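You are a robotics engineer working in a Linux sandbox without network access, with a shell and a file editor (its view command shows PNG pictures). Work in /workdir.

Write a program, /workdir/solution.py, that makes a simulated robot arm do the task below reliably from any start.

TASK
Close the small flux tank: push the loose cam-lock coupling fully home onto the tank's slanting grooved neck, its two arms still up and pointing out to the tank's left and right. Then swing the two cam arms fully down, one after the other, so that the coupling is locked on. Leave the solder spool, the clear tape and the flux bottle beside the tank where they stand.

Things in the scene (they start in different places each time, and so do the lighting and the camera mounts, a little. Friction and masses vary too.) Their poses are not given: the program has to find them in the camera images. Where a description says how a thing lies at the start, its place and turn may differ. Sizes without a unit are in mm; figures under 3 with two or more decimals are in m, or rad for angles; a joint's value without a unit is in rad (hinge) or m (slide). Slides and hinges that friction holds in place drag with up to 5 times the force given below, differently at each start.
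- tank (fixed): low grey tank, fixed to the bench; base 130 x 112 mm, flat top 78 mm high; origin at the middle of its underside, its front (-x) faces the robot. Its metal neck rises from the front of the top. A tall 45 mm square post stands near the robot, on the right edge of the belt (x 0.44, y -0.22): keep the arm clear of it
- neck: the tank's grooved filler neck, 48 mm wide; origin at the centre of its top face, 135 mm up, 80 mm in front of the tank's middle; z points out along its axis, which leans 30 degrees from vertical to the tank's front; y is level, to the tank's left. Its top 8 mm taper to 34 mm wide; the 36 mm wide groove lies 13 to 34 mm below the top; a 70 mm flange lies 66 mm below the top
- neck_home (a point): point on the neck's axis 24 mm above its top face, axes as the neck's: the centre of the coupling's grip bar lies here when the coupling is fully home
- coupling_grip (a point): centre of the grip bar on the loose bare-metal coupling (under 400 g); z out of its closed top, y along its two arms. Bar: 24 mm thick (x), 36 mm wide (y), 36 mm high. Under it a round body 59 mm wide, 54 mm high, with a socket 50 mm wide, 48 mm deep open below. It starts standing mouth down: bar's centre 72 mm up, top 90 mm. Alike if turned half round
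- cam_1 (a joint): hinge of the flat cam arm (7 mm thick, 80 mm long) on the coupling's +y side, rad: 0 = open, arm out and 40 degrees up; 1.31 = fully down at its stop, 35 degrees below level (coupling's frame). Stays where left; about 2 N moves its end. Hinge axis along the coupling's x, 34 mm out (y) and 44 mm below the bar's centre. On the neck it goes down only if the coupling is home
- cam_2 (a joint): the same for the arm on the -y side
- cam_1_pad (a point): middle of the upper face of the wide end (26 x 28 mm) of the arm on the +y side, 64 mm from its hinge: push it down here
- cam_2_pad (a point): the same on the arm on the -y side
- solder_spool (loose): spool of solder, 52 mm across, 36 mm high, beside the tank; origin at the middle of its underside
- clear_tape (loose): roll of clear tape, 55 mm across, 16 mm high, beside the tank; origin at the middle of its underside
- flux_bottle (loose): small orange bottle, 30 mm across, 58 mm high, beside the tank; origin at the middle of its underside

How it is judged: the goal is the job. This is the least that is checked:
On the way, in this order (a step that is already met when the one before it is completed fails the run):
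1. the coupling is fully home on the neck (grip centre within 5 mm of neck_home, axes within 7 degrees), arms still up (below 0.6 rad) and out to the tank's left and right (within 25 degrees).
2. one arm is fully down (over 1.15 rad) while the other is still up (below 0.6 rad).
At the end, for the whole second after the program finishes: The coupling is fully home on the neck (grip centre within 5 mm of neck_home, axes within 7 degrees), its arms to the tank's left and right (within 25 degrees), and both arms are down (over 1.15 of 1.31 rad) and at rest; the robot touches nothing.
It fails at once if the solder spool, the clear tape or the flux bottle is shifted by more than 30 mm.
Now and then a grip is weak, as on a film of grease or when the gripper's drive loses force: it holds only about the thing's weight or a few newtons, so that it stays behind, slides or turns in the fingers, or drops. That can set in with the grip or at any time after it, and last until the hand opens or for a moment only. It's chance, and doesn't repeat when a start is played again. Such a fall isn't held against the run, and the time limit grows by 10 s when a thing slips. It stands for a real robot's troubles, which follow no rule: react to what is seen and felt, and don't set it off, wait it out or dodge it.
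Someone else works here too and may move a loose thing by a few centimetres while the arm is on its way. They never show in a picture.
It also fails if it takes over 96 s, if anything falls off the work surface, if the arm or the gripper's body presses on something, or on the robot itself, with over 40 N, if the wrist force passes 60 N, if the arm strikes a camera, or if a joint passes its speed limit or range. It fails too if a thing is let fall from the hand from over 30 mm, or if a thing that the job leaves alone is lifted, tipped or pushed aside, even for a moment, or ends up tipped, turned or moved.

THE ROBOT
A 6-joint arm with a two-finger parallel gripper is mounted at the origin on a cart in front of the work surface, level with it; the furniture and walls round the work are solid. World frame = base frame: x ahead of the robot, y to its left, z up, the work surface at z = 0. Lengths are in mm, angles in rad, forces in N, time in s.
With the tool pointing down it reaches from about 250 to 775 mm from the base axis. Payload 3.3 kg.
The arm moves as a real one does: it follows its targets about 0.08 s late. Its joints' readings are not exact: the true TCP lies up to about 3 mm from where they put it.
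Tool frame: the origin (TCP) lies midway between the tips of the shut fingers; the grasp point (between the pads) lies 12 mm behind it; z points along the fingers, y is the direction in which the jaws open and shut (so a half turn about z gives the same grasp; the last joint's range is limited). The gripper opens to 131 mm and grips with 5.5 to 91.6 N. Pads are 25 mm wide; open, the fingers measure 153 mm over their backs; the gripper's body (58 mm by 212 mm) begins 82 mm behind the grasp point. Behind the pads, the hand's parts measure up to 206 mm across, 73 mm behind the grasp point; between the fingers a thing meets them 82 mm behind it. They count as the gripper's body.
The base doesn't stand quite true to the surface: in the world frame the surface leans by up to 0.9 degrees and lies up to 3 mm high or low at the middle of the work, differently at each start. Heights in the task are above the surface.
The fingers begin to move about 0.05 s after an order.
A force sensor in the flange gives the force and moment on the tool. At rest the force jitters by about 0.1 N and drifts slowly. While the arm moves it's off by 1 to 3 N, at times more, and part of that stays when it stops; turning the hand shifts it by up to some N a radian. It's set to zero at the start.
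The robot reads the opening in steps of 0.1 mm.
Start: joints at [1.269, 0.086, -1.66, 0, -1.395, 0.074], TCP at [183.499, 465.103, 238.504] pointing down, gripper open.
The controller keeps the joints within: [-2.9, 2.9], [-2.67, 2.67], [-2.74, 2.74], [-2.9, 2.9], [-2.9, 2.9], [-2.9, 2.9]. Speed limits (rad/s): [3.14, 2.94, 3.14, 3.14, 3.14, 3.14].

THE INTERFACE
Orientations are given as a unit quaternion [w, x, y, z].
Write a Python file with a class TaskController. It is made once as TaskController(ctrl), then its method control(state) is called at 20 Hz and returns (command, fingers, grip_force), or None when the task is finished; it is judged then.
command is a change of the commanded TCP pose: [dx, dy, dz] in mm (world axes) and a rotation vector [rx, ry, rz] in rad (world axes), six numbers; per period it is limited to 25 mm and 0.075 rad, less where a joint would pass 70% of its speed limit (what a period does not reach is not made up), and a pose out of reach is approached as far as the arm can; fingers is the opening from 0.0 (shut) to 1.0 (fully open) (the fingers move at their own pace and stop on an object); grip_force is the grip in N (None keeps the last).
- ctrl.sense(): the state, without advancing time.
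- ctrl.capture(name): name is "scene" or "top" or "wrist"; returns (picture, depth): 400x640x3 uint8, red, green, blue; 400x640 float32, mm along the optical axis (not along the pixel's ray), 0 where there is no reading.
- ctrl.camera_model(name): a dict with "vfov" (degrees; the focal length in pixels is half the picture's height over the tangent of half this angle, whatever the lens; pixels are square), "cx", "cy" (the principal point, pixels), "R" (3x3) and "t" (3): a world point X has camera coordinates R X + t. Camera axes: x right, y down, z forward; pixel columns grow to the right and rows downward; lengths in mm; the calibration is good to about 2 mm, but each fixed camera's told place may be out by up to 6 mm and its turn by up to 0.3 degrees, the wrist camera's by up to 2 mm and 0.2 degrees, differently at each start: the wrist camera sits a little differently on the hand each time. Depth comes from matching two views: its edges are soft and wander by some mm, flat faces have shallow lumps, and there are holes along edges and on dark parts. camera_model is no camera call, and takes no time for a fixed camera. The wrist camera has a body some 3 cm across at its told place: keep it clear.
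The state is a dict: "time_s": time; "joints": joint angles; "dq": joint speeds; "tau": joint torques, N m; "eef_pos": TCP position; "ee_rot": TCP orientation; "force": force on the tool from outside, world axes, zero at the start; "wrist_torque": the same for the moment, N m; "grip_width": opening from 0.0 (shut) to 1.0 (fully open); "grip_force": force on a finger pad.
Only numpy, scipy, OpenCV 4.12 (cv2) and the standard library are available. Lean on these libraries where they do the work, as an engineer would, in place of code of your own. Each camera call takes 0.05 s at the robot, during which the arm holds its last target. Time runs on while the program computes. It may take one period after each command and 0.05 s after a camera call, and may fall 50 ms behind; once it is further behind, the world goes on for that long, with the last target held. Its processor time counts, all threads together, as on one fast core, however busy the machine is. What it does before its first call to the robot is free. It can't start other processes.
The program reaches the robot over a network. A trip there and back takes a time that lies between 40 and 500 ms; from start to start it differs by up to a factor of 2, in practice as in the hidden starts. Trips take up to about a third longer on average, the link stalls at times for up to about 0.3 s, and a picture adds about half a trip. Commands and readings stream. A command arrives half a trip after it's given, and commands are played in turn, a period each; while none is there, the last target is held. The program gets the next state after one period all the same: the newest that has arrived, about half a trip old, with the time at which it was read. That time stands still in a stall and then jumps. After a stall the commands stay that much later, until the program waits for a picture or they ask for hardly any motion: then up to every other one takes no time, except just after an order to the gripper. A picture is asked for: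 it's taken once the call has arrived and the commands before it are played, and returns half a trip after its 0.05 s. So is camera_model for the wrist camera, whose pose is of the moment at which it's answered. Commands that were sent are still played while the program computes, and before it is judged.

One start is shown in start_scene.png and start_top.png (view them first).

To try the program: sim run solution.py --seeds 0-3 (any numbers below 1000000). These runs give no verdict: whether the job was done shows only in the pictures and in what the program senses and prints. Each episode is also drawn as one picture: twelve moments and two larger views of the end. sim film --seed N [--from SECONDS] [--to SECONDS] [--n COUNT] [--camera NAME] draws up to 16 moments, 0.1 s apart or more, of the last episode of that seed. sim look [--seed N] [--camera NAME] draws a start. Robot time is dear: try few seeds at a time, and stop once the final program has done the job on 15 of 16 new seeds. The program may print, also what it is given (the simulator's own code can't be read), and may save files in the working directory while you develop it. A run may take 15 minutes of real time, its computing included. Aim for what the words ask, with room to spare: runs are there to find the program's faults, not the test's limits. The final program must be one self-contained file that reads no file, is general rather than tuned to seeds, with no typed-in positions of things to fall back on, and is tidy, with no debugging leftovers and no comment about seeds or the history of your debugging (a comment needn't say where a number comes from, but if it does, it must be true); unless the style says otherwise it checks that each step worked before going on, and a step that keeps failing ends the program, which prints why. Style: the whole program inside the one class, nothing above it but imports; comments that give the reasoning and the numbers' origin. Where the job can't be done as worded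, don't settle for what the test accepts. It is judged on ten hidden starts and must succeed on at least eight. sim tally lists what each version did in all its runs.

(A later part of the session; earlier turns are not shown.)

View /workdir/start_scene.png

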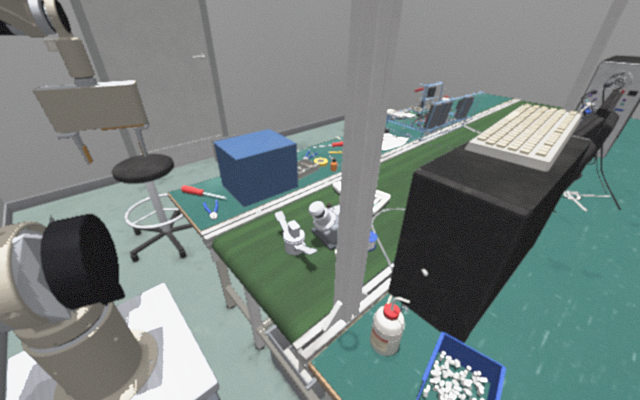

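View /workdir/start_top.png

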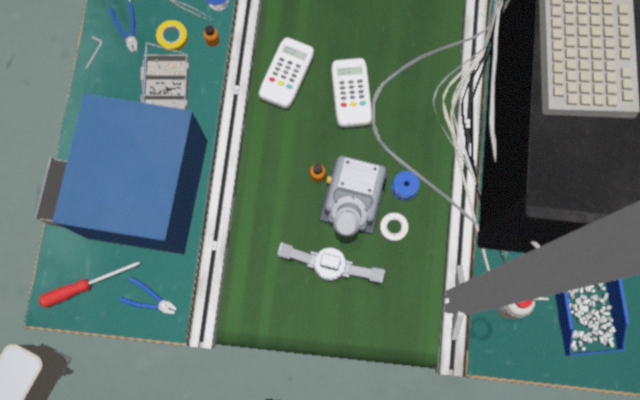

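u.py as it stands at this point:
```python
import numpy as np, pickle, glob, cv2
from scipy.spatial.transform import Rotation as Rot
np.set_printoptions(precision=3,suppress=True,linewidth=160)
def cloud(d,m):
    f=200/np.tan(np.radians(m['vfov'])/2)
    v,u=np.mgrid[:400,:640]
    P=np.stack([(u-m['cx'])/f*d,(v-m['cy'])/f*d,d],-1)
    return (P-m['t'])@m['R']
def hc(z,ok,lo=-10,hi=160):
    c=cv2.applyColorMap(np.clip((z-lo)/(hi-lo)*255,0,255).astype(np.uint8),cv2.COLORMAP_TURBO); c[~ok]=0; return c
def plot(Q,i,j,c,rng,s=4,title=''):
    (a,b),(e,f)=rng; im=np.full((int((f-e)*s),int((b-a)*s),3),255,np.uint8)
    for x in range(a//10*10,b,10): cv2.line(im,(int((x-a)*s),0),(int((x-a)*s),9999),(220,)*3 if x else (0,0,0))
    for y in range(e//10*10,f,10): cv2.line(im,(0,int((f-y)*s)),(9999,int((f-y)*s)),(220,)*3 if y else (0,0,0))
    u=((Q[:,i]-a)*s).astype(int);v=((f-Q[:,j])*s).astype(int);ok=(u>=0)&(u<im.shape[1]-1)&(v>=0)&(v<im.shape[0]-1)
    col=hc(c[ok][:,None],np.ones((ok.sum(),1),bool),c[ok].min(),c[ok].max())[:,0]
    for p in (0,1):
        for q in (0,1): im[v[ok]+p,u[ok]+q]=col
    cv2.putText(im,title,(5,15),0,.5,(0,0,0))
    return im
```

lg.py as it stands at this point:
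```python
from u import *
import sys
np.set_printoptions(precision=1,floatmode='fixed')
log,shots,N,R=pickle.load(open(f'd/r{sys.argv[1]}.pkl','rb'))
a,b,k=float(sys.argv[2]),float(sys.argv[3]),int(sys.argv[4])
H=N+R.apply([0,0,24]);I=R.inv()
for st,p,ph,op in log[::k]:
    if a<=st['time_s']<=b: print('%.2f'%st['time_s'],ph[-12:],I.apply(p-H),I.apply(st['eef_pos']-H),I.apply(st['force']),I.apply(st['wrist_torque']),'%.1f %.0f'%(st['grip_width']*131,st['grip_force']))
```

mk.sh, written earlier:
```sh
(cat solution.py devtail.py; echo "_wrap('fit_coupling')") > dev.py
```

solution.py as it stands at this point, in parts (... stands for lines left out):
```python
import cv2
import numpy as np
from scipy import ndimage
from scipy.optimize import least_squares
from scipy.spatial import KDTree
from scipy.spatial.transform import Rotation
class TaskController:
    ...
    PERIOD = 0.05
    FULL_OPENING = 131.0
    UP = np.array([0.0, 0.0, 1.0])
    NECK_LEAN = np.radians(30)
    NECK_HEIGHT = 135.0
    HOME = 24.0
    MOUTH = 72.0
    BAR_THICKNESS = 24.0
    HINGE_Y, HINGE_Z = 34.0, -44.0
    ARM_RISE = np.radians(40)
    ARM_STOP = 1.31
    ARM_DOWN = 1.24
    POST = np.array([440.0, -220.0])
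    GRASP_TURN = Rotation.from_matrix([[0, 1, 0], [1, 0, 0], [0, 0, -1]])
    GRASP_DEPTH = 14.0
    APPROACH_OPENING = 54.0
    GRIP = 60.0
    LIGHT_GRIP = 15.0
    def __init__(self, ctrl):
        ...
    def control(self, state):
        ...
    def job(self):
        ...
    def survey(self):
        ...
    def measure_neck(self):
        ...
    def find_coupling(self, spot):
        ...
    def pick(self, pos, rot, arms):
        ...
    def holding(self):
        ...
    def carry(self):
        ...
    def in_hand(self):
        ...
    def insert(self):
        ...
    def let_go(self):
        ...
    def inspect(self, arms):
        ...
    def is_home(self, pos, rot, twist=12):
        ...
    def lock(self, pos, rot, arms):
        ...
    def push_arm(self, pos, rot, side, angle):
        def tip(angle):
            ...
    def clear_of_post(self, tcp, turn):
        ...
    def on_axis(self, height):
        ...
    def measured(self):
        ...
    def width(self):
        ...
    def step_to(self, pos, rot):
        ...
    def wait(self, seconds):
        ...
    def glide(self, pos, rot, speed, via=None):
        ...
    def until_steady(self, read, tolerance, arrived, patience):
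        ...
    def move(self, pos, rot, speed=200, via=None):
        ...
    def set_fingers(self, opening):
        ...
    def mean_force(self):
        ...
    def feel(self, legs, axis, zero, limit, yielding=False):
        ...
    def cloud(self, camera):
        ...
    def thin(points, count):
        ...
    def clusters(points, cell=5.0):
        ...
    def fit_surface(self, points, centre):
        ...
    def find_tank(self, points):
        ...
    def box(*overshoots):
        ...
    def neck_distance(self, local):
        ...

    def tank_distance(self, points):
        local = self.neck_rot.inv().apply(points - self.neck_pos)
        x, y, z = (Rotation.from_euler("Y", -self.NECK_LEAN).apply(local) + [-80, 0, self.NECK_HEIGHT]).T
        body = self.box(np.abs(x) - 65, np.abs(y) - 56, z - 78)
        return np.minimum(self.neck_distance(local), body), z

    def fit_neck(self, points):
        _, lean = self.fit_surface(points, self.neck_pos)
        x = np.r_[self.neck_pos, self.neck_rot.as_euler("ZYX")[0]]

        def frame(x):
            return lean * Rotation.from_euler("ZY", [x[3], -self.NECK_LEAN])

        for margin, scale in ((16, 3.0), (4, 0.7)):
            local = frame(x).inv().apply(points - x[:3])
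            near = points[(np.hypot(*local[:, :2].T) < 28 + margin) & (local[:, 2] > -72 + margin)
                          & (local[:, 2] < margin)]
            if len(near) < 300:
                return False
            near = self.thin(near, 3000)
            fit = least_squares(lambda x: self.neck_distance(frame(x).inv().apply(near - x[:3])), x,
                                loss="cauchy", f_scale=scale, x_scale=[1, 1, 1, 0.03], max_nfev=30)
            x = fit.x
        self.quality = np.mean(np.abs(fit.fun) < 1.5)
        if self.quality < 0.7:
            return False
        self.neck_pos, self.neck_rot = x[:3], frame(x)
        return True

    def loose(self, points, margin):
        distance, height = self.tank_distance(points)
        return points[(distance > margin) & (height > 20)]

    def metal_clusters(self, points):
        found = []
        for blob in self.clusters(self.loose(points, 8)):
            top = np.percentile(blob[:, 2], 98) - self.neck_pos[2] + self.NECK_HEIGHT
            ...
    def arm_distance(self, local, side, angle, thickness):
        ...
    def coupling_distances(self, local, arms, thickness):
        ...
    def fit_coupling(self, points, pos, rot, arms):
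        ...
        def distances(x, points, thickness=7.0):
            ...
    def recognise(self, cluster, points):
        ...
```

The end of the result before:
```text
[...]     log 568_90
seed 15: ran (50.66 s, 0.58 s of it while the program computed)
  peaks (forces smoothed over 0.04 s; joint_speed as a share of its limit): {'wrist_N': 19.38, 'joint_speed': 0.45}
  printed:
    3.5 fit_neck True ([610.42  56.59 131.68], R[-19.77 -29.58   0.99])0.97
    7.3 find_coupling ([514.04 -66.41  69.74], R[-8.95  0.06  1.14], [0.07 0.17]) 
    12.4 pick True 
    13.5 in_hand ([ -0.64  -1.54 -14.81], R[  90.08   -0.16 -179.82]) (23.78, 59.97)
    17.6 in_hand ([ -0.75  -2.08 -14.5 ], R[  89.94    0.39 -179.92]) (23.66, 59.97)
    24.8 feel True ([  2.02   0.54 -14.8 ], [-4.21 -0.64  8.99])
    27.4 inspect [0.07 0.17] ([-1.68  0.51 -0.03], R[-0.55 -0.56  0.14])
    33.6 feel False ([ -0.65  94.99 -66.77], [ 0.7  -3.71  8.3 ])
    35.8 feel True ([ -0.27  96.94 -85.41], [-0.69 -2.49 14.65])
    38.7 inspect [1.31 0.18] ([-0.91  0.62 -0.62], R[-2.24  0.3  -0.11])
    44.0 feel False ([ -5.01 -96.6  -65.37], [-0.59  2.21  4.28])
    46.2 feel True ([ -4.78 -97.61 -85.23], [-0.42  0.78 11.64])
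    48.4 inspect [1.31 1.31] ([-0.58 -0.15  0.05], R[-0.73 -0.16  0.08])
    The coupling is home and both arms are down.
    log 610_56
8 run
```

```bash
cd /workdir; cat > v6.py <<'E'
from u import *
import sys,solution
log,shots,N,R=pickle.load(open(f'd/r{sys.argv[1]}.pkl','rb'))
class C:
    def capture(s,n): return s.o[1]
    def camera_model(s,n): return s.o[2]
c=C();t=solution.TaskController(c);t.neck_pos=N;t.neck_rot=R
rows=[]
for i in (0,1):
    (im,d),m=shots[i][1:3];rows.append(np.hstack([im[...,::-1],hc(cloud(d,m)[...,2],d>0)]))
c.o=shots[1];t.state=c.o[3];P=t.cloud('')[0];h,l=t.fit_surface(P,N);print(h,l.as_rotvec(degrees=True))
Q=R.inv().apply(P-N);r=((-80,80),(-100,20));A=Q[abs(Q[:,1])<6];B=Q[abs(Q[:,0])<6]
rows.append(np.hstack([plot(A,0,2,A[:,1],r),plot(B,1,2,B[:,0],r)]))
cv2.imwrite('a.png',np.vstack(rows))
ls=solution.least_squares
def L(*a,**k):
    r=ls(*a,**k);print(r.x,r.nfev,r.cost,len(r.fun));return r
solution.least_squares=L;t.fit_neck(P)
E
python3 v6.py 547_1
```

View /workdir/a.png

```text
1.0492032775726956 [0.267 0.677 0.   ]
[-0.012  0.005  1.049] 8 633.764409041988 2000
[520.696  10.958 161.244  -0.404] 30 10294.7668573185 2506
[519.581   7.732 161.592  -0.249] 30 1333.2524435485107 2014
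```

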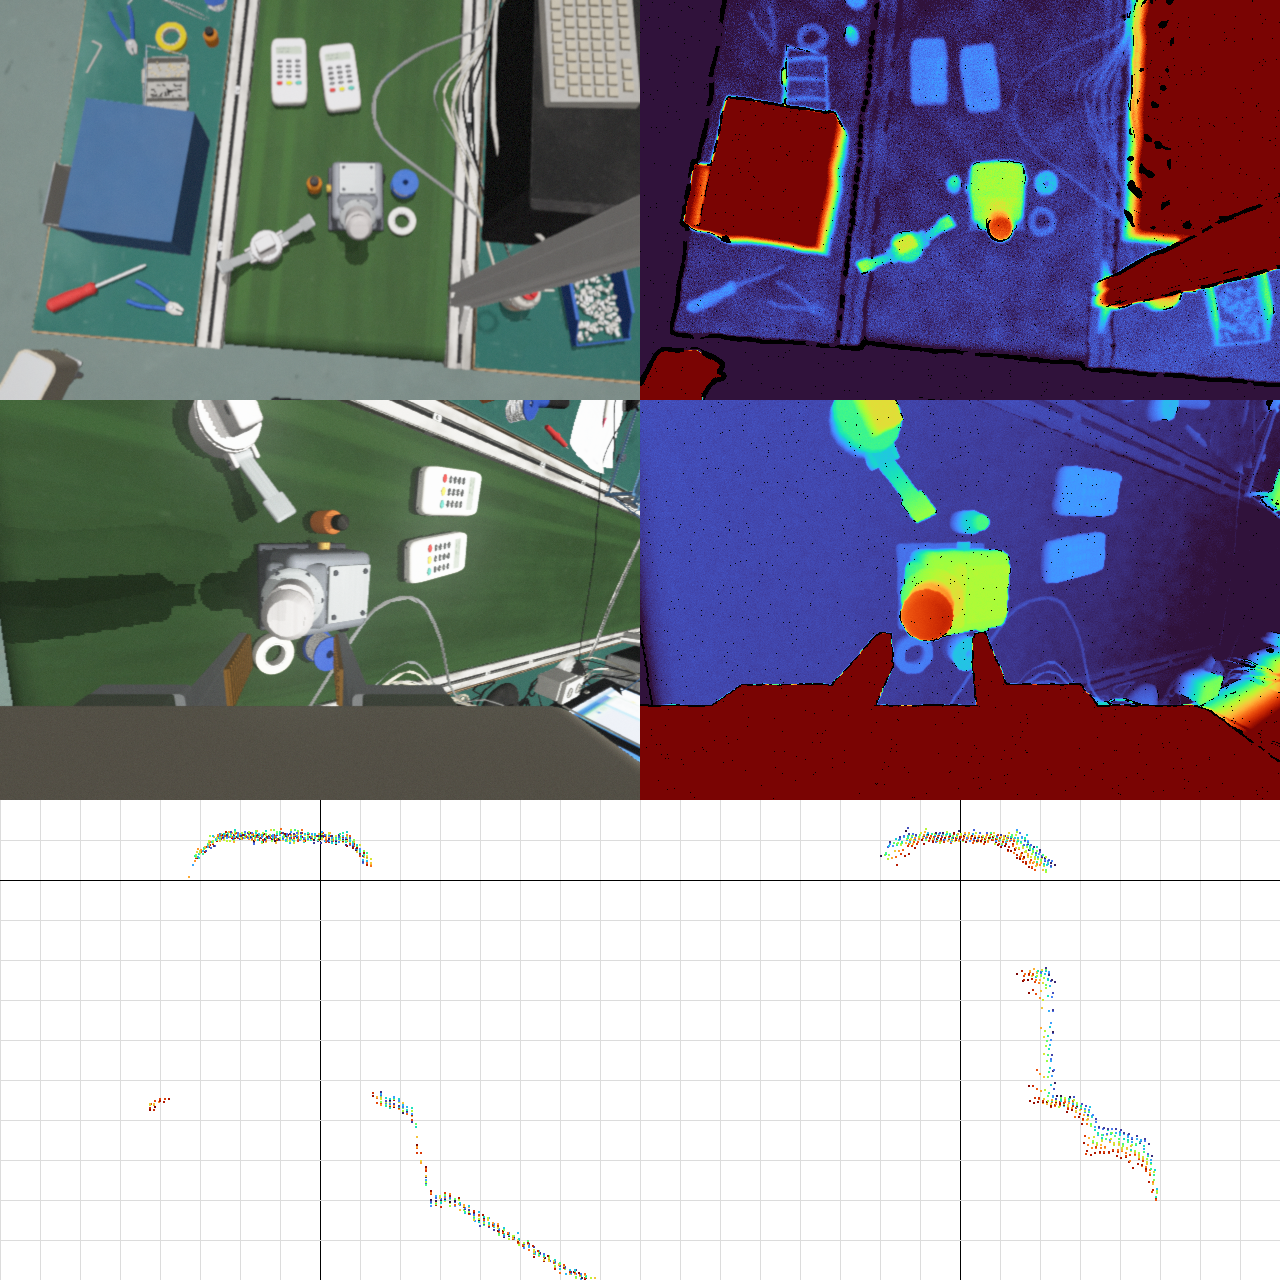

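```bash
cd /workdir; python3 - <<'E'
s=open('solution.py').read()
a=s.index("    def fit_neck"); b=s.index("    def loose")
s=s[:a]+'''    def fit_neck(self, points):
        _, lean = self.fit_surface(points, self.neck_pos)
        yaw = self.neck_rot.as_euler("ZYX")[0]
        local = self.neck_rot.inv().apply(points - self.neck_pos)
        head = local[(np.hypot(*local[:, :2].T) < 50) & (np.abs(local[:, 2]) < 25)]
        if len(head) < 300:
            return False
        top = self.neck_pos + self.neck_rot.apply(head[head[:, 2] > np.percentile(head[:, 2], 90) - 4].mean(axis=0))
        points, x = points - top, np.zeros(4)

        def frame(x):
            return lean * Rotation.from_euler("ZY", [yaw + x[3], -self.NECK_LEAN])

        for loss, scale in (("soft_l1", 2.0), ("cauchy", 0.7)):
            local = frame(x).inv().apply(points - x[:3])
            near = self.thin(points[(np.hypot(*local[:, :2].T) < 32) & (np.abs(local[:, 2] + 32) < 36)], 3000)
            fit = least_squares(lambda x: self.neck_distance(frame(x).inv().apply(near - x[:3])), x,
                                loss=loss, f_scale=scale, x_scale=[1, 1, 1, 0.03], max_nfev=30)
            x = fit.x
        self.quality = np.mean(np.abs(fit.fun) < 1.5)
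        if self.quality < 0.7:
            return False
        self.neck_pos, self.neck_rot = top + x[:3], frame(x)
        return True

'''+s[b:]
open('solution.py','w').write(s)
E
sh mk.sh
cat > off2.py <<'E'
from u import *
import solution
class C:
    def capture(s,n): return s.o[1]
    def camera_model(s,n): return s.o[2]
c=C()
for f in sorted(glob.glob('d/r*.pkl')):
    log,shots,N,R=pickle.load(open(f,'rb'));t=solution.TaskController(c)
    c.o=shots[0];t.state=c.o[3];t.survey();c.o=shots[1];t.state=c.o[3]
    J=np.array([l[0]['joints'] for l in log])
    print(f,t.fit_neck(t.cloud('')[0]),t.neck_pos-N,(t.neck_rot*R.inv()).magnitude()*57.3,J[:,2].min().round(2),J[:,4].max().round(2),abs(J[:,3]).max().round(2),J[:,5].min().round(2))
E
python3 off2.py
cat > drop_tail.py <<'E'

_T = TaskController
class TaskController(_T):
    t0 = None; n = 0
    def tamper(s, r):
        if s.t0 is None and s.opening == 0 and s.pos[2] > 85 and s.holding(): s.t0 = 0
        if s.t0 is not None:
            s.t0 += 0.05
            if s.t0 > DELAY and s.n < 14:
                s.n += 1; return r[0], 25.5 / 131, r[2]
        if STOP and s.n and '/pick' in s.phase: s.steps = iter(())
        return r
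E
i=20; for d in 0.55 1.1 1.6 2.0 2.6; do (cat dev.py; echo "DELAY=$d;STOP=1"; cat drop_tail.py) > drop$i.py; (sim run drop$i.py --seeds $i > o$i.txt 2>&1); i=$((i+1)); done; cat o2[0-4].txt | grep -v -e find_tank
```

```text
d/r510_78.pkl True [-0.    -0.011  0.001] 0.03443856024720254 -2.28 -0.41 0.51 -1.7
d/r539_156.pkl True [-0.005 -0.012  0.001] 0.04390854251178778 -2.26 -0.54 0.66 -1.2
d/r541_93.pkl True [-0.002  0.002 -0.002] 0.00474006616783746 -2.31 -0.41 0.69 -1.46
d/r547_1.pkl True [-13.592  -1.254   4.511] 1.5092112984798096 -2.19 -0.67 0.21 -1.64
d/r568_90.pkl True [0.004 0.003 0.   ] 0.0011187067762022003 -2.14 -0.41 0.45 -1.74
d/r578_131.pkl True [ 0.001  0.003 -0.002] 0.0020137644187743554 -2.19 -0.44 0.62 -1.19
d/r581_-1.pkl True [-0.006 -0.013  0.001] 0.04812398341293484 -2.2 -0.39 0.65 -1.36
d/r610_56.pkl True [-0.002 -0.004  0.   ] 0.01235524964112897 -2.14 -0.43 0.63 -1.68
d/r610_80.pkl True [0.001 0.002 0.   ] 0.0074230393863577715 -2.11 -0.45 0.6 -1.68
d/r611_-16.pkl True [-0.001 -0.007  0.   ] 0.0227915663352476 -2.07 -0.39 0.36 -1.82
d/r612_84.pkl True [ 0.    -0.006  0.001] 0.016682823308509447 -2.04 -0.45 0.25 -1.9
seed 20: ran (22.78 s, 0.29 s of it while the program computed)
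  peaks (forces smoothed over 0.04 s; joint_speed as a share of its limit): {'wrist_N': 4.55, 'joint_speed': 0.4}; upsets: ['coupling was moved 26 mm at 2.1 s']
  printed:
    3.4 fit_neck True ([576.63  95.78 134.84], R[ -3.96 -30.24  -0.16])0.97
    6.0 fit_coupling ([463.75  57.66  73.54], R[18.53 -0.42 -0.4 ], [0.1  0.12]) (0.99, [0.2  0.25 0.09 0.28 0.23])
    6.0 find_coupling ([463.75  57.66  73.54], R[18.53 -0.42 -0.4 ], [0.1  0.12]) 
    8.6 fit_coupling ([463.21  56.08  72.63], R[18.41 -0.15 -0.09], [0.1 0.1]) (1.00, [0.27 0.31 0.07 0.29 0.11])
    11.8 pick True 
    12.9 fit_coupling ([463.4   57.04  88.42], R[18.8  -0.51 -0.3 ], [0.1 0.1]) (1.00, [0.34 0.25 0.09 0.38 0.01])
    12.9 in_hand ([  0.69  -0.02 -13.64], R[ 89.6    0.25 179.74]) (23.78, 59.98)
    20.2 fit_coupling ([467.46  55.3   73.26], R[15.22 -0.67 -0.41], [0.16 0.26]) (0.99, [0.26 0.26 0.1  0.23 0.2 ])
    20.2 find_coupling ([467.46  55.3   73.26], R[15.22 -0.67 -0.41], [0.16 0.26]) 
    log 576_95
seed 20 drawn, picture: /workdir/pics/film_25_20.png
1 run
seed 21: ran (22.53 s, 0.45 s of it while the program computed)
  peaks (forces smoothed over 0.04 s; joint_speed as a share of its limit): {'wrist_N': 4.76, 'joint_speed': 0.45}
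  printed:
    3.3 fit_neck True ([630.37 114.32 135.13], R[-18.15 -29.19  -0.08])0.97
    6.2 fit_coupling ([473.02 160.23  74.82], R[-31.61   0.64  -0.25], [0.09 0.12]) (0.99, [0.21 0.28 0.08 0.26 0.23])
    6.2 find_coupling ([473.02 160.23  74.82], R[-31.61   0.64  -0.25], [0.09 0.12]) 
    9.1 fit_coupling ([473.8  158.52  74.87], R[-31.56   0.37  -0.23], [0.1  0.12]) (1.00, [0.28 0.3  0.07 0.29 0.11])
    12.0 pick True 
    13.0 fit_coupling ([474.57 158.29  91.01], R[-31.01   0.02  -0.14], [0.09 0.12]) (1.00, [0.34 0.25 0.09 0.39 0.  ])
    13.0 in_hand ([ -0.32   0.53 -13.97], R[ 89.45   0.27 179.95]) (23.78, 59.92)
    20.0 fit_coupling None (0.35, [0.14 0.11 0.04 0.02 0.06])
    20.0 fit_coupling ([431.5  209.82  33.57], R[105.57  89.36  19.36], [0.3 0.2]) (0.98, [0.24 0.52 0.14 0.07 0.06])
    20.0 find_coupling ([431.5  209.82  33.57], R[105.57  89.36  19.36], [0.3 0.2]) 
    log 630_114
seed 21 drawn, picture: /workdir/pics/film_26_21.png
1 run
seed 22: ran (38.58 s, 2.62 s of it while the program computed)
  peaks (forces smoothed over 0.04 s; joint_speed as a share of its limit): {'wrist_N': 4.21, 'joint_speed': 0.44}
  printed:
    3.5 fit_neck True ([617.39  45.68 131.84], R[  0.12 -29.49   0.21])0.97
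    6.4 fit_coupling ([524.03 181.55  69.61], R[22.83  0.47  0.37], [0.08 0.03]) (0.99, [0.22 0.28 0.1  0.29 0.18])
    6.4 find_coupling ([524.03 181.55  69.61], R[22.83  0.47  0.37], [0.08 0.03]) 
    9.1 fit_coupling ([523.09 181.51  70.04], R[22.41  0.21  0.54], [0.08 0.03]) (1.00, [0.28 0.29 0.07 0.29 0.12])
    11.9 pick True 
    12.8 fit_coupling ([524.   181.45  69.78], R[23.06  0.04  0.66], [0.08 0.03]) (1.00, [0.31 0.27 0.08 0.36 0.04])
    12.8 in_hand ([-0.8   0.2   2.46], R[  89.34    0.03 -179.95]) (23.91, 8.44)
    16.4 fit_coupling ([523.31 182.1   69.51], R[22.37 -0.03  0.42], [0.08 0.03]) (0.99, [0.2  0.28 0.09 0.28 0.2 ])
    16.4 find_coupling ([523.31 182.1   69.51], R[22.37 -0.03  0.42], [0.08 0.03]) 
    19.1 fit_coupling ([523.9  181.62  69.77], R[22.58  0.32  0.68], [0.09 0.03]) (0.99, [0.27 0.31 0.06 0.3  0.11])
    22.1 pick True 
    23.1 fit_coupling ([524.62 181.73  85.31], R[22.85 -0.02  0.76], [0.09 0.02]) (1.00, [0.32 0.26 0.09 0.38 0.01])
    23.1 in_hand ([ -0.38   0.7  -14.04], R[  89.75    0.32 -179.98]) (23.78, 59.97)
    30.5 fit_coupling None (0.43, [0.08 0.15 0.07 0.16 0.03])
    30.5 fit_coupling None (0.79, [0.   0.6  0.18 0.03 0.03])
    30.5 fit_coupling None (0.75, [0.02 0.36 0.1  0.21 0.09])
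    30.5 fit_coupling None (0.82, [0.   0.45 0.14 0.23 0.02])
    30.5 fit_coupling None (0.51, [0.11 0.3  0.07 0.12 0.02])
    30.5 fit_coupling None (0.56, [0.01 0.34 0.1  0.13 0.01])
    30.5 fit_coupling None (0.75, [0.02 0.36 0.1  0.21 0.09])
    33.0 fit_coupling None (0.44, [0.09 0.2  0.07 0.13 0.01])
    33.0 fit_coupling None (0.81, [0.   0.61 0.22 0.02 0.03])
    33.0 fit_coupling None (0.79, [0.03 0.39 0.13 0.16 0.12])
    33.0 fit_coupling None (0.83, [0.   0.51 0.17 0.18 0.02])
    33.0 fit_coupling None (0.80, [0.03 0.44 0.15 0.12 0.08])
    33.0 fit_coupling None (0.53, [0.01 0.34 0.08 0.11 0.01])
    33.0 fit_coupling None (0.80, [0.03 0.44 0.15 0.12 0.08])
    35.4 fit_coupling None (0.74, [0.   0.45 0.13 0.13 0.07])
    35.4 fit_coupling None (0.81, [0.   0.61 0.2  0.03 0.02])
    35.4 fit_coupling None (0.79, [0.05 0.43 0.14 0.12 0.07])
    35.4 fit_coupling None (0.82, [0.   0.5  0.16 0.18 0.02])
    35.4 fit_coupling None (0.47, [0.1  0.28 0.06 0.09 0.03])
    35.4 fit_coupling None (0.45, [0.07 0.21 0.09 0.12 0.02])
    35.4 fit_coupling None (0.79, [0.05 0.39 0.13 0.16 0.1 ])
    35.4 fit_coupling None (0.62, [0.41 0.09 0.02 0.11 0.06])
    35.4 fit_coupling None (0.66, [0.26 0.52 0.06 0.04 0.06])
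    35.4 fit_coupling None (0.58, [0.   0.46 0.08 0.   0.04])
    35.4 fit_coupling None (0.65, [0.27 0.5  0.08 0.03 0.03])
    35.4 fit_coupling None (0.63, [0.29 0.45 0.   0.   0.15])
    35.4 fit_coupling None (0.53, [0.   0.39 0.09 0.03 0.02])
    35.4 fit_coupling None (0.60, [0.   0.42 0.12 0.06 0.01])
    Giving up: the coupling is nowhere to be seen
    log 617_45
seed 22 drawn, picture: /workdir/pics/film_27_22.png
1 run
seed 23: ran (53.3 s, 0.7 s of it while the program computed)
  peaks (forces smoothed over 0.04 s; joint_speed as a share of its limit): {'wrist_N': 28.83, 'joint_speed': 0.4}; upsets: ['coupling was moved 27 mm at 2.1 s']
  printed:
    3.5 fit_neck True ([557.67  23.11 138.08], R[-16.98 -30.22  -0.09])0.97
    6.3 fit_coupling ([550.45 104.21  76.18], R[-17.86  -0.21  -0.18], [-0.    0.13]) (0.99, [0.18 0.28 0.08 0.27 0.23])
    6.3 find_coupling ([550.45 104.21  76.18], R[-17.86  -0.21  -0.18], [-0.    0.13]) 
    9.5 fit_coupling ([547.23 104.    75.8 ], R[-18.22  -0.49   0.05], [0.01 0.12]) (1.00, [0.27 0.31 0.06 0.28 0.13])
    12.6 pick True 
    13.9 fit_coupling ([548.21 103.9   91.77], R[-17.49  -0.76   0.29], [0.01 0.1 ]) (1.00, [0.33 0.26 0.09 0.37 0.02])
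    13.9 in_hand ([ -0.47   0.75 -13.69], R[  89.28    0.18 -179.88]) (23.78, 60.00)
    18.1 fit_coupling ([519.33  35.02 210.74], R[-17.72 -25.99   0.73], [0.01 0.11]) (0.99, [0.34 0.26 0.09 0.36 0.03])
    18.1 in_hand ([ -0.24   1.49 -10.51], R[  90.67   -4.24 -179.61]) (24.41, 57.73)
    25.8 feel True ([ -0.71   0.07 -10.39], [-2.09 -0.31  8.22])
    25.8 insert None 
    28.7 fit_coupling ([545.11  27.51 157.79], R[-16.52 -30.44  -0.1 ], [0.01 0.12]) (0.99, [0.22 0.28 0.07 0.27 0.22])
    28.7 inspect [0.01 0.12] ([-1.57  0.5  -0.28], R[ 0.39 -0.21  0.22])
    35.1 feel False ([ -2.55  96.68 -63.31], [ 1.35 -5.7  12.52])
    37.5 feel False ([ -2.6   99.48 -85.3 ], [ 0.66 -1.34 11.72])
    40.4 fit_coupling ([545.47  27.53 157.86], R[-18.53 -30.28   0.56], [1.31 0.13]) (0.98, [0.22 0.3  0.1  0.16 0.24])
    40.4 inspect [1.31 0.13] ([-1.23  0.62 -0.39], R[-1.34 -0.06 -0.13])
    46.0 feel False ([ -5.16 -95.69 -64.59], [ 1.15  4.19 11.3 ])
    48.3 feel True ([ -5.92 -97.94 -85.67], [ 0.13  2.15 17.52])
    50.9 fit_coupling ([546.23  26.25 158.7 ], R[-17.43 -30.17   0.01], [1.31 1.32]) (0.99, [0.27 0.34 0.11 0.2  0.11])
    50.9 inspect [1.31 1.32] ([ 0.14 -0.38 -0.22], R[-0.39  0.06 -0.13])
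    The coupling is home and both arms are down.
    log 557_23
seed 23 drawn, picture: /workdir/pics/film_28_23.png
1 run
seed 24: ran (53.62 s, 0.6 s of it while the program computed)
  peaks (forces smoothed over 0.04 s; joint_speed as a share of its limit): {'wrist_N': 27.26, 'joint_speed': 0.4}; upsets: ['coupling was moved 35 mm at 2.4 s']
  printed:
    3.6 fit_neck True ([596.25 -12.65 132.4 ], R[ -5.61 -30.2    1.4 ])0.97
    6.6 fit_coupling ([464.52 -27.5   69.47], R[-34.13  -0.05   1.19], [0.13 0.09]) (0.99, [0.24 0.33 0.08 0.28 0.13])
    6.6 find_coupling ([464.52 -27.5   69.47], R[-34.13  -0.05   1.19], [0.13 0.09]) 
    9.3 fit_coupling ([466.36 -28.37  69.76], R[-33.41   0.07   1.4 ], [0.13 0.08]) (1.00, [0.27 0.31 0.07 0.3  0.1 ])
    12.3 pick True 
    13.4 fit_coupling ([465.17 -27.72  85.75], R[-32.56  -0.27   1.51], [0.13 0.  ]) (0.99, [0.32 0.25 0.1  0.4  0.  ])
    13.4 in_hand ([ -0.72  -1.55 -13.8 ], R[ 89.13   0.24 179.96]) (23.78, 59.99)
    17.7 fit_coupling ([553.84 -10.86 204.38], R[ -5.31 -25.66   1.92], [0.13 0.  ]) (1.00, [0.35 0.23 0.09 0.39 0.  ])
    17.7 in_hand ([ -0.53  -1.1  -10.84], R[  89.85   -4.61 -179.38]) (25.54, 1.91)
    25.6 feel True ([  2.07   0.27 -10.57], [-8.27 -1.47  8.22])
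    25.6 insert None 
    28.6 fit_coupling ([582.69 -11.08 152.16], R[ -4.99 -30.74   1.2 ], [0.13 0.09]) (0.99, [0.19 0.28 0.08 0.27 0.23])
    28.6 inspect [0.13 0.09] ([-1.85  0.82 -0.08], R[ 0.54 -0.52  0.11])
    34.8 feel False ([ -0.81  98.45 -64.47], [-0.35 -5.84 12.27])
    37.2 feel False ([ -0.64 100.54 -84.94], [-0.82 -2.15 10.74])
    40.3 fit_coupling ([582.78 -11.28 152.12], R[ -6.43 -30.34   1.78], [1.29 0.09]) (0.99, [0.23 0.28 0.1  0.17 0.25])
    40.3 inspect [1.29 0.09] ([-1.78  0.63 -0.16], R[-0.71 -0.15 -0.03])
    46.8 feel False ([ -1.43 -95.96 -63.69], [-1.04  3.7  11.03])
    48.5 feel True ([ -1.43 -98.26 -81.5 ], [-1.49  1.32 17.59])
    51.3 fit_coupling ([583.02 -12.15 152.32], R[ -5.12 -30.27   1.32], [1.29 1.32]) (0.99, [0.26 0.33 0.11 0.2  0.12])
    51.3 inspect [1.29 1.32] ([-1.4  -0.21 -0.13], R[ 0.43 -0.06  0.17])
    The coupling is home and both arms are down.
    log 596_-12
seed 24 drawn, picture: /workdir/pics/film_29_24.png
1 run
```

View /workdir/pics/film_27_22.png

View /workdir/pics/film_26_21.png

```bash
cd /workdir; python3 lg.py 617_45 11.3 14.5 2; cat > v7.py <<'E'
from u import *
import sys
log,shots,N,R=pickle.load(open(f'd/r{sys.argv[1]}.pkl','rb'))
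rows=[]
for i in map(int,sys.argv[2:]):
    (im,d),m=shots[i][1:3];rows.append(np.hstack([im[...,::-1],hc(cloud(d,m)[...,2],d>0)]))
cv2.imwrite('a.png',np.vstack(rows))
E
python3 v7.py 557_23 2 3
cat > kin.py <<'E'
from u import *
from scipy.optimize import least_squares
S=[]
for f in glob.glob('d/r*.pkl'): S+=[l[0] for l in pickle.load(open(f,'rb'))[0][::15]]
q=np.array([s['joints'] for s in S]);p=np.array([s['eef_pos'] for s in S]);R=Rot.from_quat([s['ee_rot'] for s in S],scalar_first=True)
import itertools
for a,b,c in itertools.product((1,-1),repeat=3):
    R3=Rot.from_euler('ZY',np.c_[q[:,0],q[:,1]-q[:,2]]);R6=R3*Rot.from_euler('ZYZ',q[:,3:]*[a,b,c]);E=R6.inv()*R
    print(a,b,c,(E*E.mean().inv()).magnitude().max(),E.mean().as_rotvec())
R1=Rot.from_euler('Z',q[:,:1]);R2=Rot.from_euler('ZY',q[:,:2])
f=lambda x:(R1.apply([x[0],x[1],x[2]])+R2.apply([x[3],0,x[4]])+R3.apply([x[5],0,x[6]])+R.apply([0,0,x[7]])-p).ravel()
r=least_squares(f,np.zeros(8));print(r.x,abs(r.fun).max())
for a in (1,-1):
    R4=R3*Rot.from_euler('Z',a*q[:,3:4]);r=least_squares(lambda x:f(x)+R4.apply([x[8],x[9],0]).ravel(),np.zeros(10));print(r.x,abs(r.fun).max())
E
python3 kin.py
```

View /workdir/a.png

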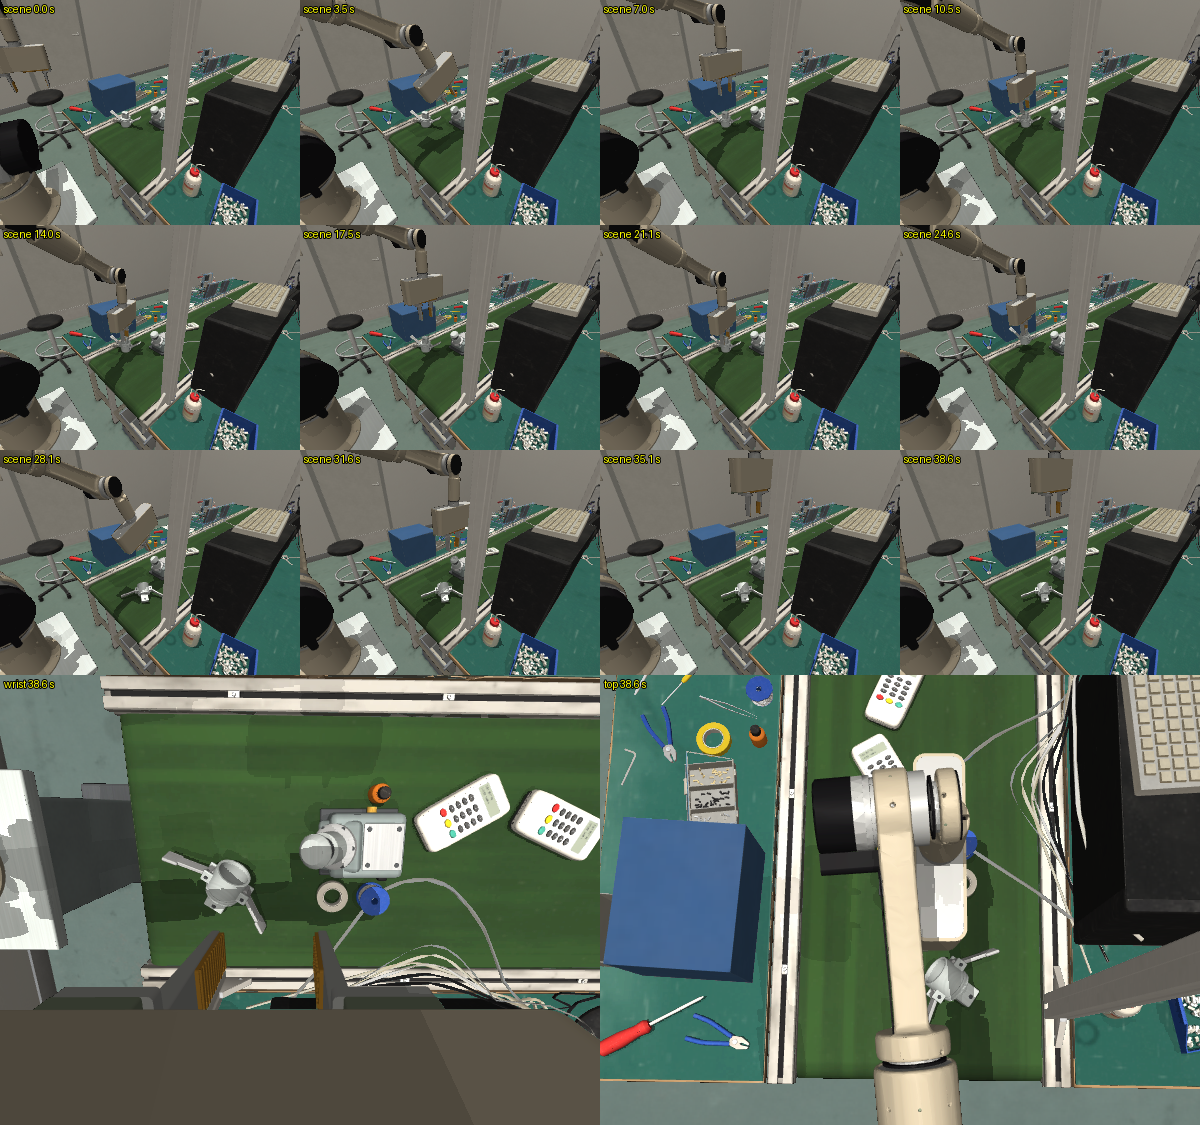

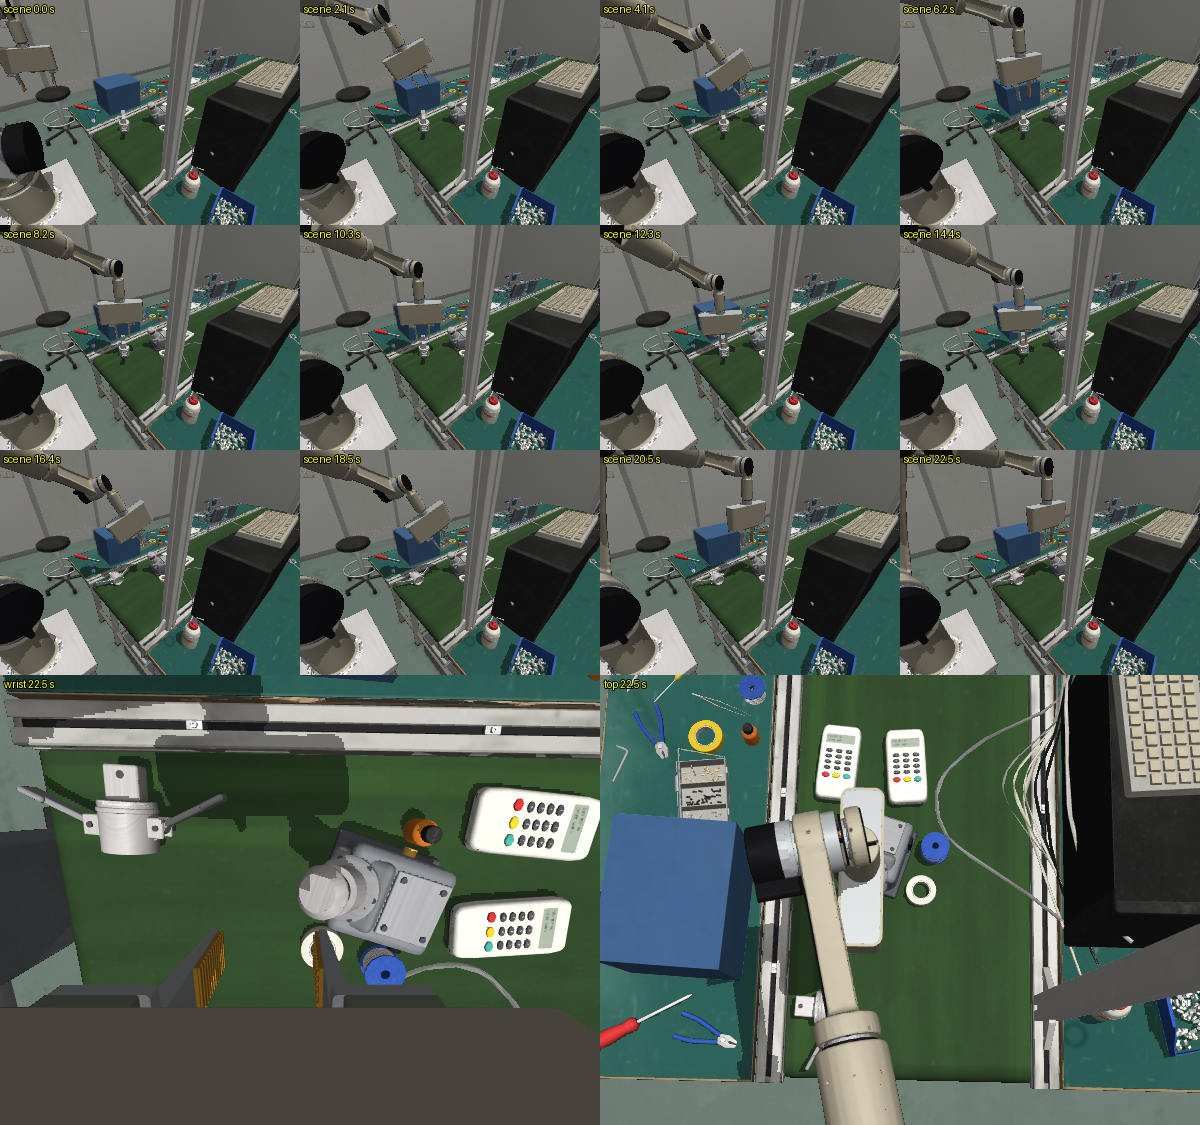

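```text
11.35 /pick [-119.2  136.1  -44.2] [-119.9  136.4  -44.3] [ 0.7 -0.3  0.2] [-0.0 -0.0  0.0] 54.0 0
11.43 /pick [-119.2  136.1  -44.2] [-119.9  136.4  -44.3] [ 0.9 -0.1  0.1] [ 0.0 -0.0  0.0] 54.0 0
11.55 /pick [-119.2  136.1  -44.2] [-119.9  136.5  -44.3] [ 0.7 -0.5  0.2] [-0.0 -0.0  0.0] 52.3 0
11.63 /pick [-119.2  136.1  -44.2] [-119.9  136.5  -44.3] [ 0.6 -0.5  0.1] [-0.0 -0.0  0.0] 37.7 0
11.75 /pick [-119.2  136.1  -44.2] [-119.9  136.5  -44.3] [ 1.5 -0.1  0.7] [-0.0 -0.0  0.0] 23.8 60
11.85 /pick [-119.2  136.1  -44.2] [-119.9  136.5  -44.3] [ 1.3 -0.4  1.0] [-0.0  0.0  0.0] 23.8 60
11.95  [-118.1  136.1  -42.1] [-119.9  136.4  -44.3] [ 0.7 -0.3  0.7] [-0.0  0.1  0.0] 23.9 10
12.05  [-115.5  136.1  -37.6] [-119.9  136.5  -44.3] [ 0.3 -0.2  0.7] [-0.0  0.1  0.0] 23.9 8
12.15  [-113.0  136.1  -33.1] [-119.9  136.5  -44.3] [ 0.7 -0.5  0.6] [-0.0  0.1  0.0] 23.9 8
12.25  [-111.9  136.1  -31.1] [-119.8  136.5  -44.1] [-0.7 -0.6 -0.8] [-0.1  0.2  0.1] 23.9 8
12.32  [-111.9  136.1  -31.1] [-119.0  136.6  -43.5] [-0.6 -1.3 -1.1] [-0.1  0.2  0.0] 23.9 8
12.44  [-111.9  136.1  -31.1] [-116.8  136.5  -38.6] [ 0.0 -0.6 -1.0] [ 0.0 -0.1  0.0] 23.9 8
12.55  [-111.9  136.1  -31.1] [-113.0  136.7  -32.9] [-0.7 -0.4  0.1] [-0.1  0.2  0.1] 23.9 8
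12.64  [-111.9  136.1  -31.1] [-110.8  136.8  -30.5] [ 0.4 -0.6 -0.2] [-0.1  0.1  0.0] 23.9 8
12.72  [-111.9  136.1  -31.1] [-110.7  136.7  -30.4] [ 0.8 -0.1  0.2] [ 0.0  0.1 -0.0] 23.9 8
12.85  [-111.9  136.1  -31.1] [-110.8  136.6  -30.3] [0.7 0.0 0.5] [ 0.0  0.0 -0.0] 23.9 8
13.71  [-111.9  136.1  -31.1] [-110.9  136.5  -30.3] [1.4 0.0 0.3] [ 0.0 -0.1 -0.0] 23.9 8
13.79  [-111.9  136.1  -31.1] [-111.1  136.5  -30.5] [1.3 0.2 0.1] [ 0.0 -0.1 -0.0] 23.9 8
13.90  [-111.9  136.1  -31.1] [-111.2  136.5  -30.6] [ 1.3 -0.2  0.4] [ 0.1 -0.2 -0.0] 23.9 8
14.02  [-111.9  136.1  -31.1] [-111.3  136.4  -30.7] [ 0.4 -0.5  0.0] [-0.0 -0.0 -0.0] 35.0 0
14.12  [-111.9  136.1  -31.1] [-111.4  136.4  -30.7] [ 0.2 -0.2 -0.1] [-0.0 -0.0  0.0] 51.5 0
14.19  [-111.9  136.1  -31.1] [-111.4  136.4  -30.7] [ 0.2 -0.1 -0.2] [-0.0 -0.0  0.0] 53.4 0
14.32  [-111.9  136.1  -31.1] [-111.4  136.4  -30.7] [ 0.5 -0.5 -0.1] [-0.0 -0.0  0.0] 54.0 0
14.43 ind_coupling [-108.3  136.1  -24.8] [-111.4  136.4  -30.7] [ 0.2 -0.4 -0.1] [-0.0 -0.0  0.0] 54.0 0
1 1 1 2.170134824541207 [1.212 1.748 2.312]
1 1 -1 1.6645942188800016 [ 1.841 -0.     0.864]
1 -1 1 7.916367060585541e-16 [ 0.    -0.     3.142]
1 -1 -1 2.0867835283803036 [-0.     0.     1.203]
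-1 1 1 2.229044046369367 [0.988 1.494 1.918]
-1 1 -1 1.8902955115872113 [ 1.576 -0.     0.41 ]
-1 -1 1 0.9606739748493395 [ 0.222 -0.327  2.783]
-1 -1 -1 2.5161732786557263 [ 0.    -0.314  0.775]
[ 17.252 -35.005 266.941  21.221 380.506 -12.731 431.339 343.364] 19.27892273508907
[  0.    13.48 278.99  -0.   391.76  -0.   472.2  348.3   -0.   -50.44] 8.668621376273222e-13
[ -1.299 -80.602 279.786   1.341 391.333 -23.794 472.207 348.476  23.732  43.452] 6.264236511769482
```

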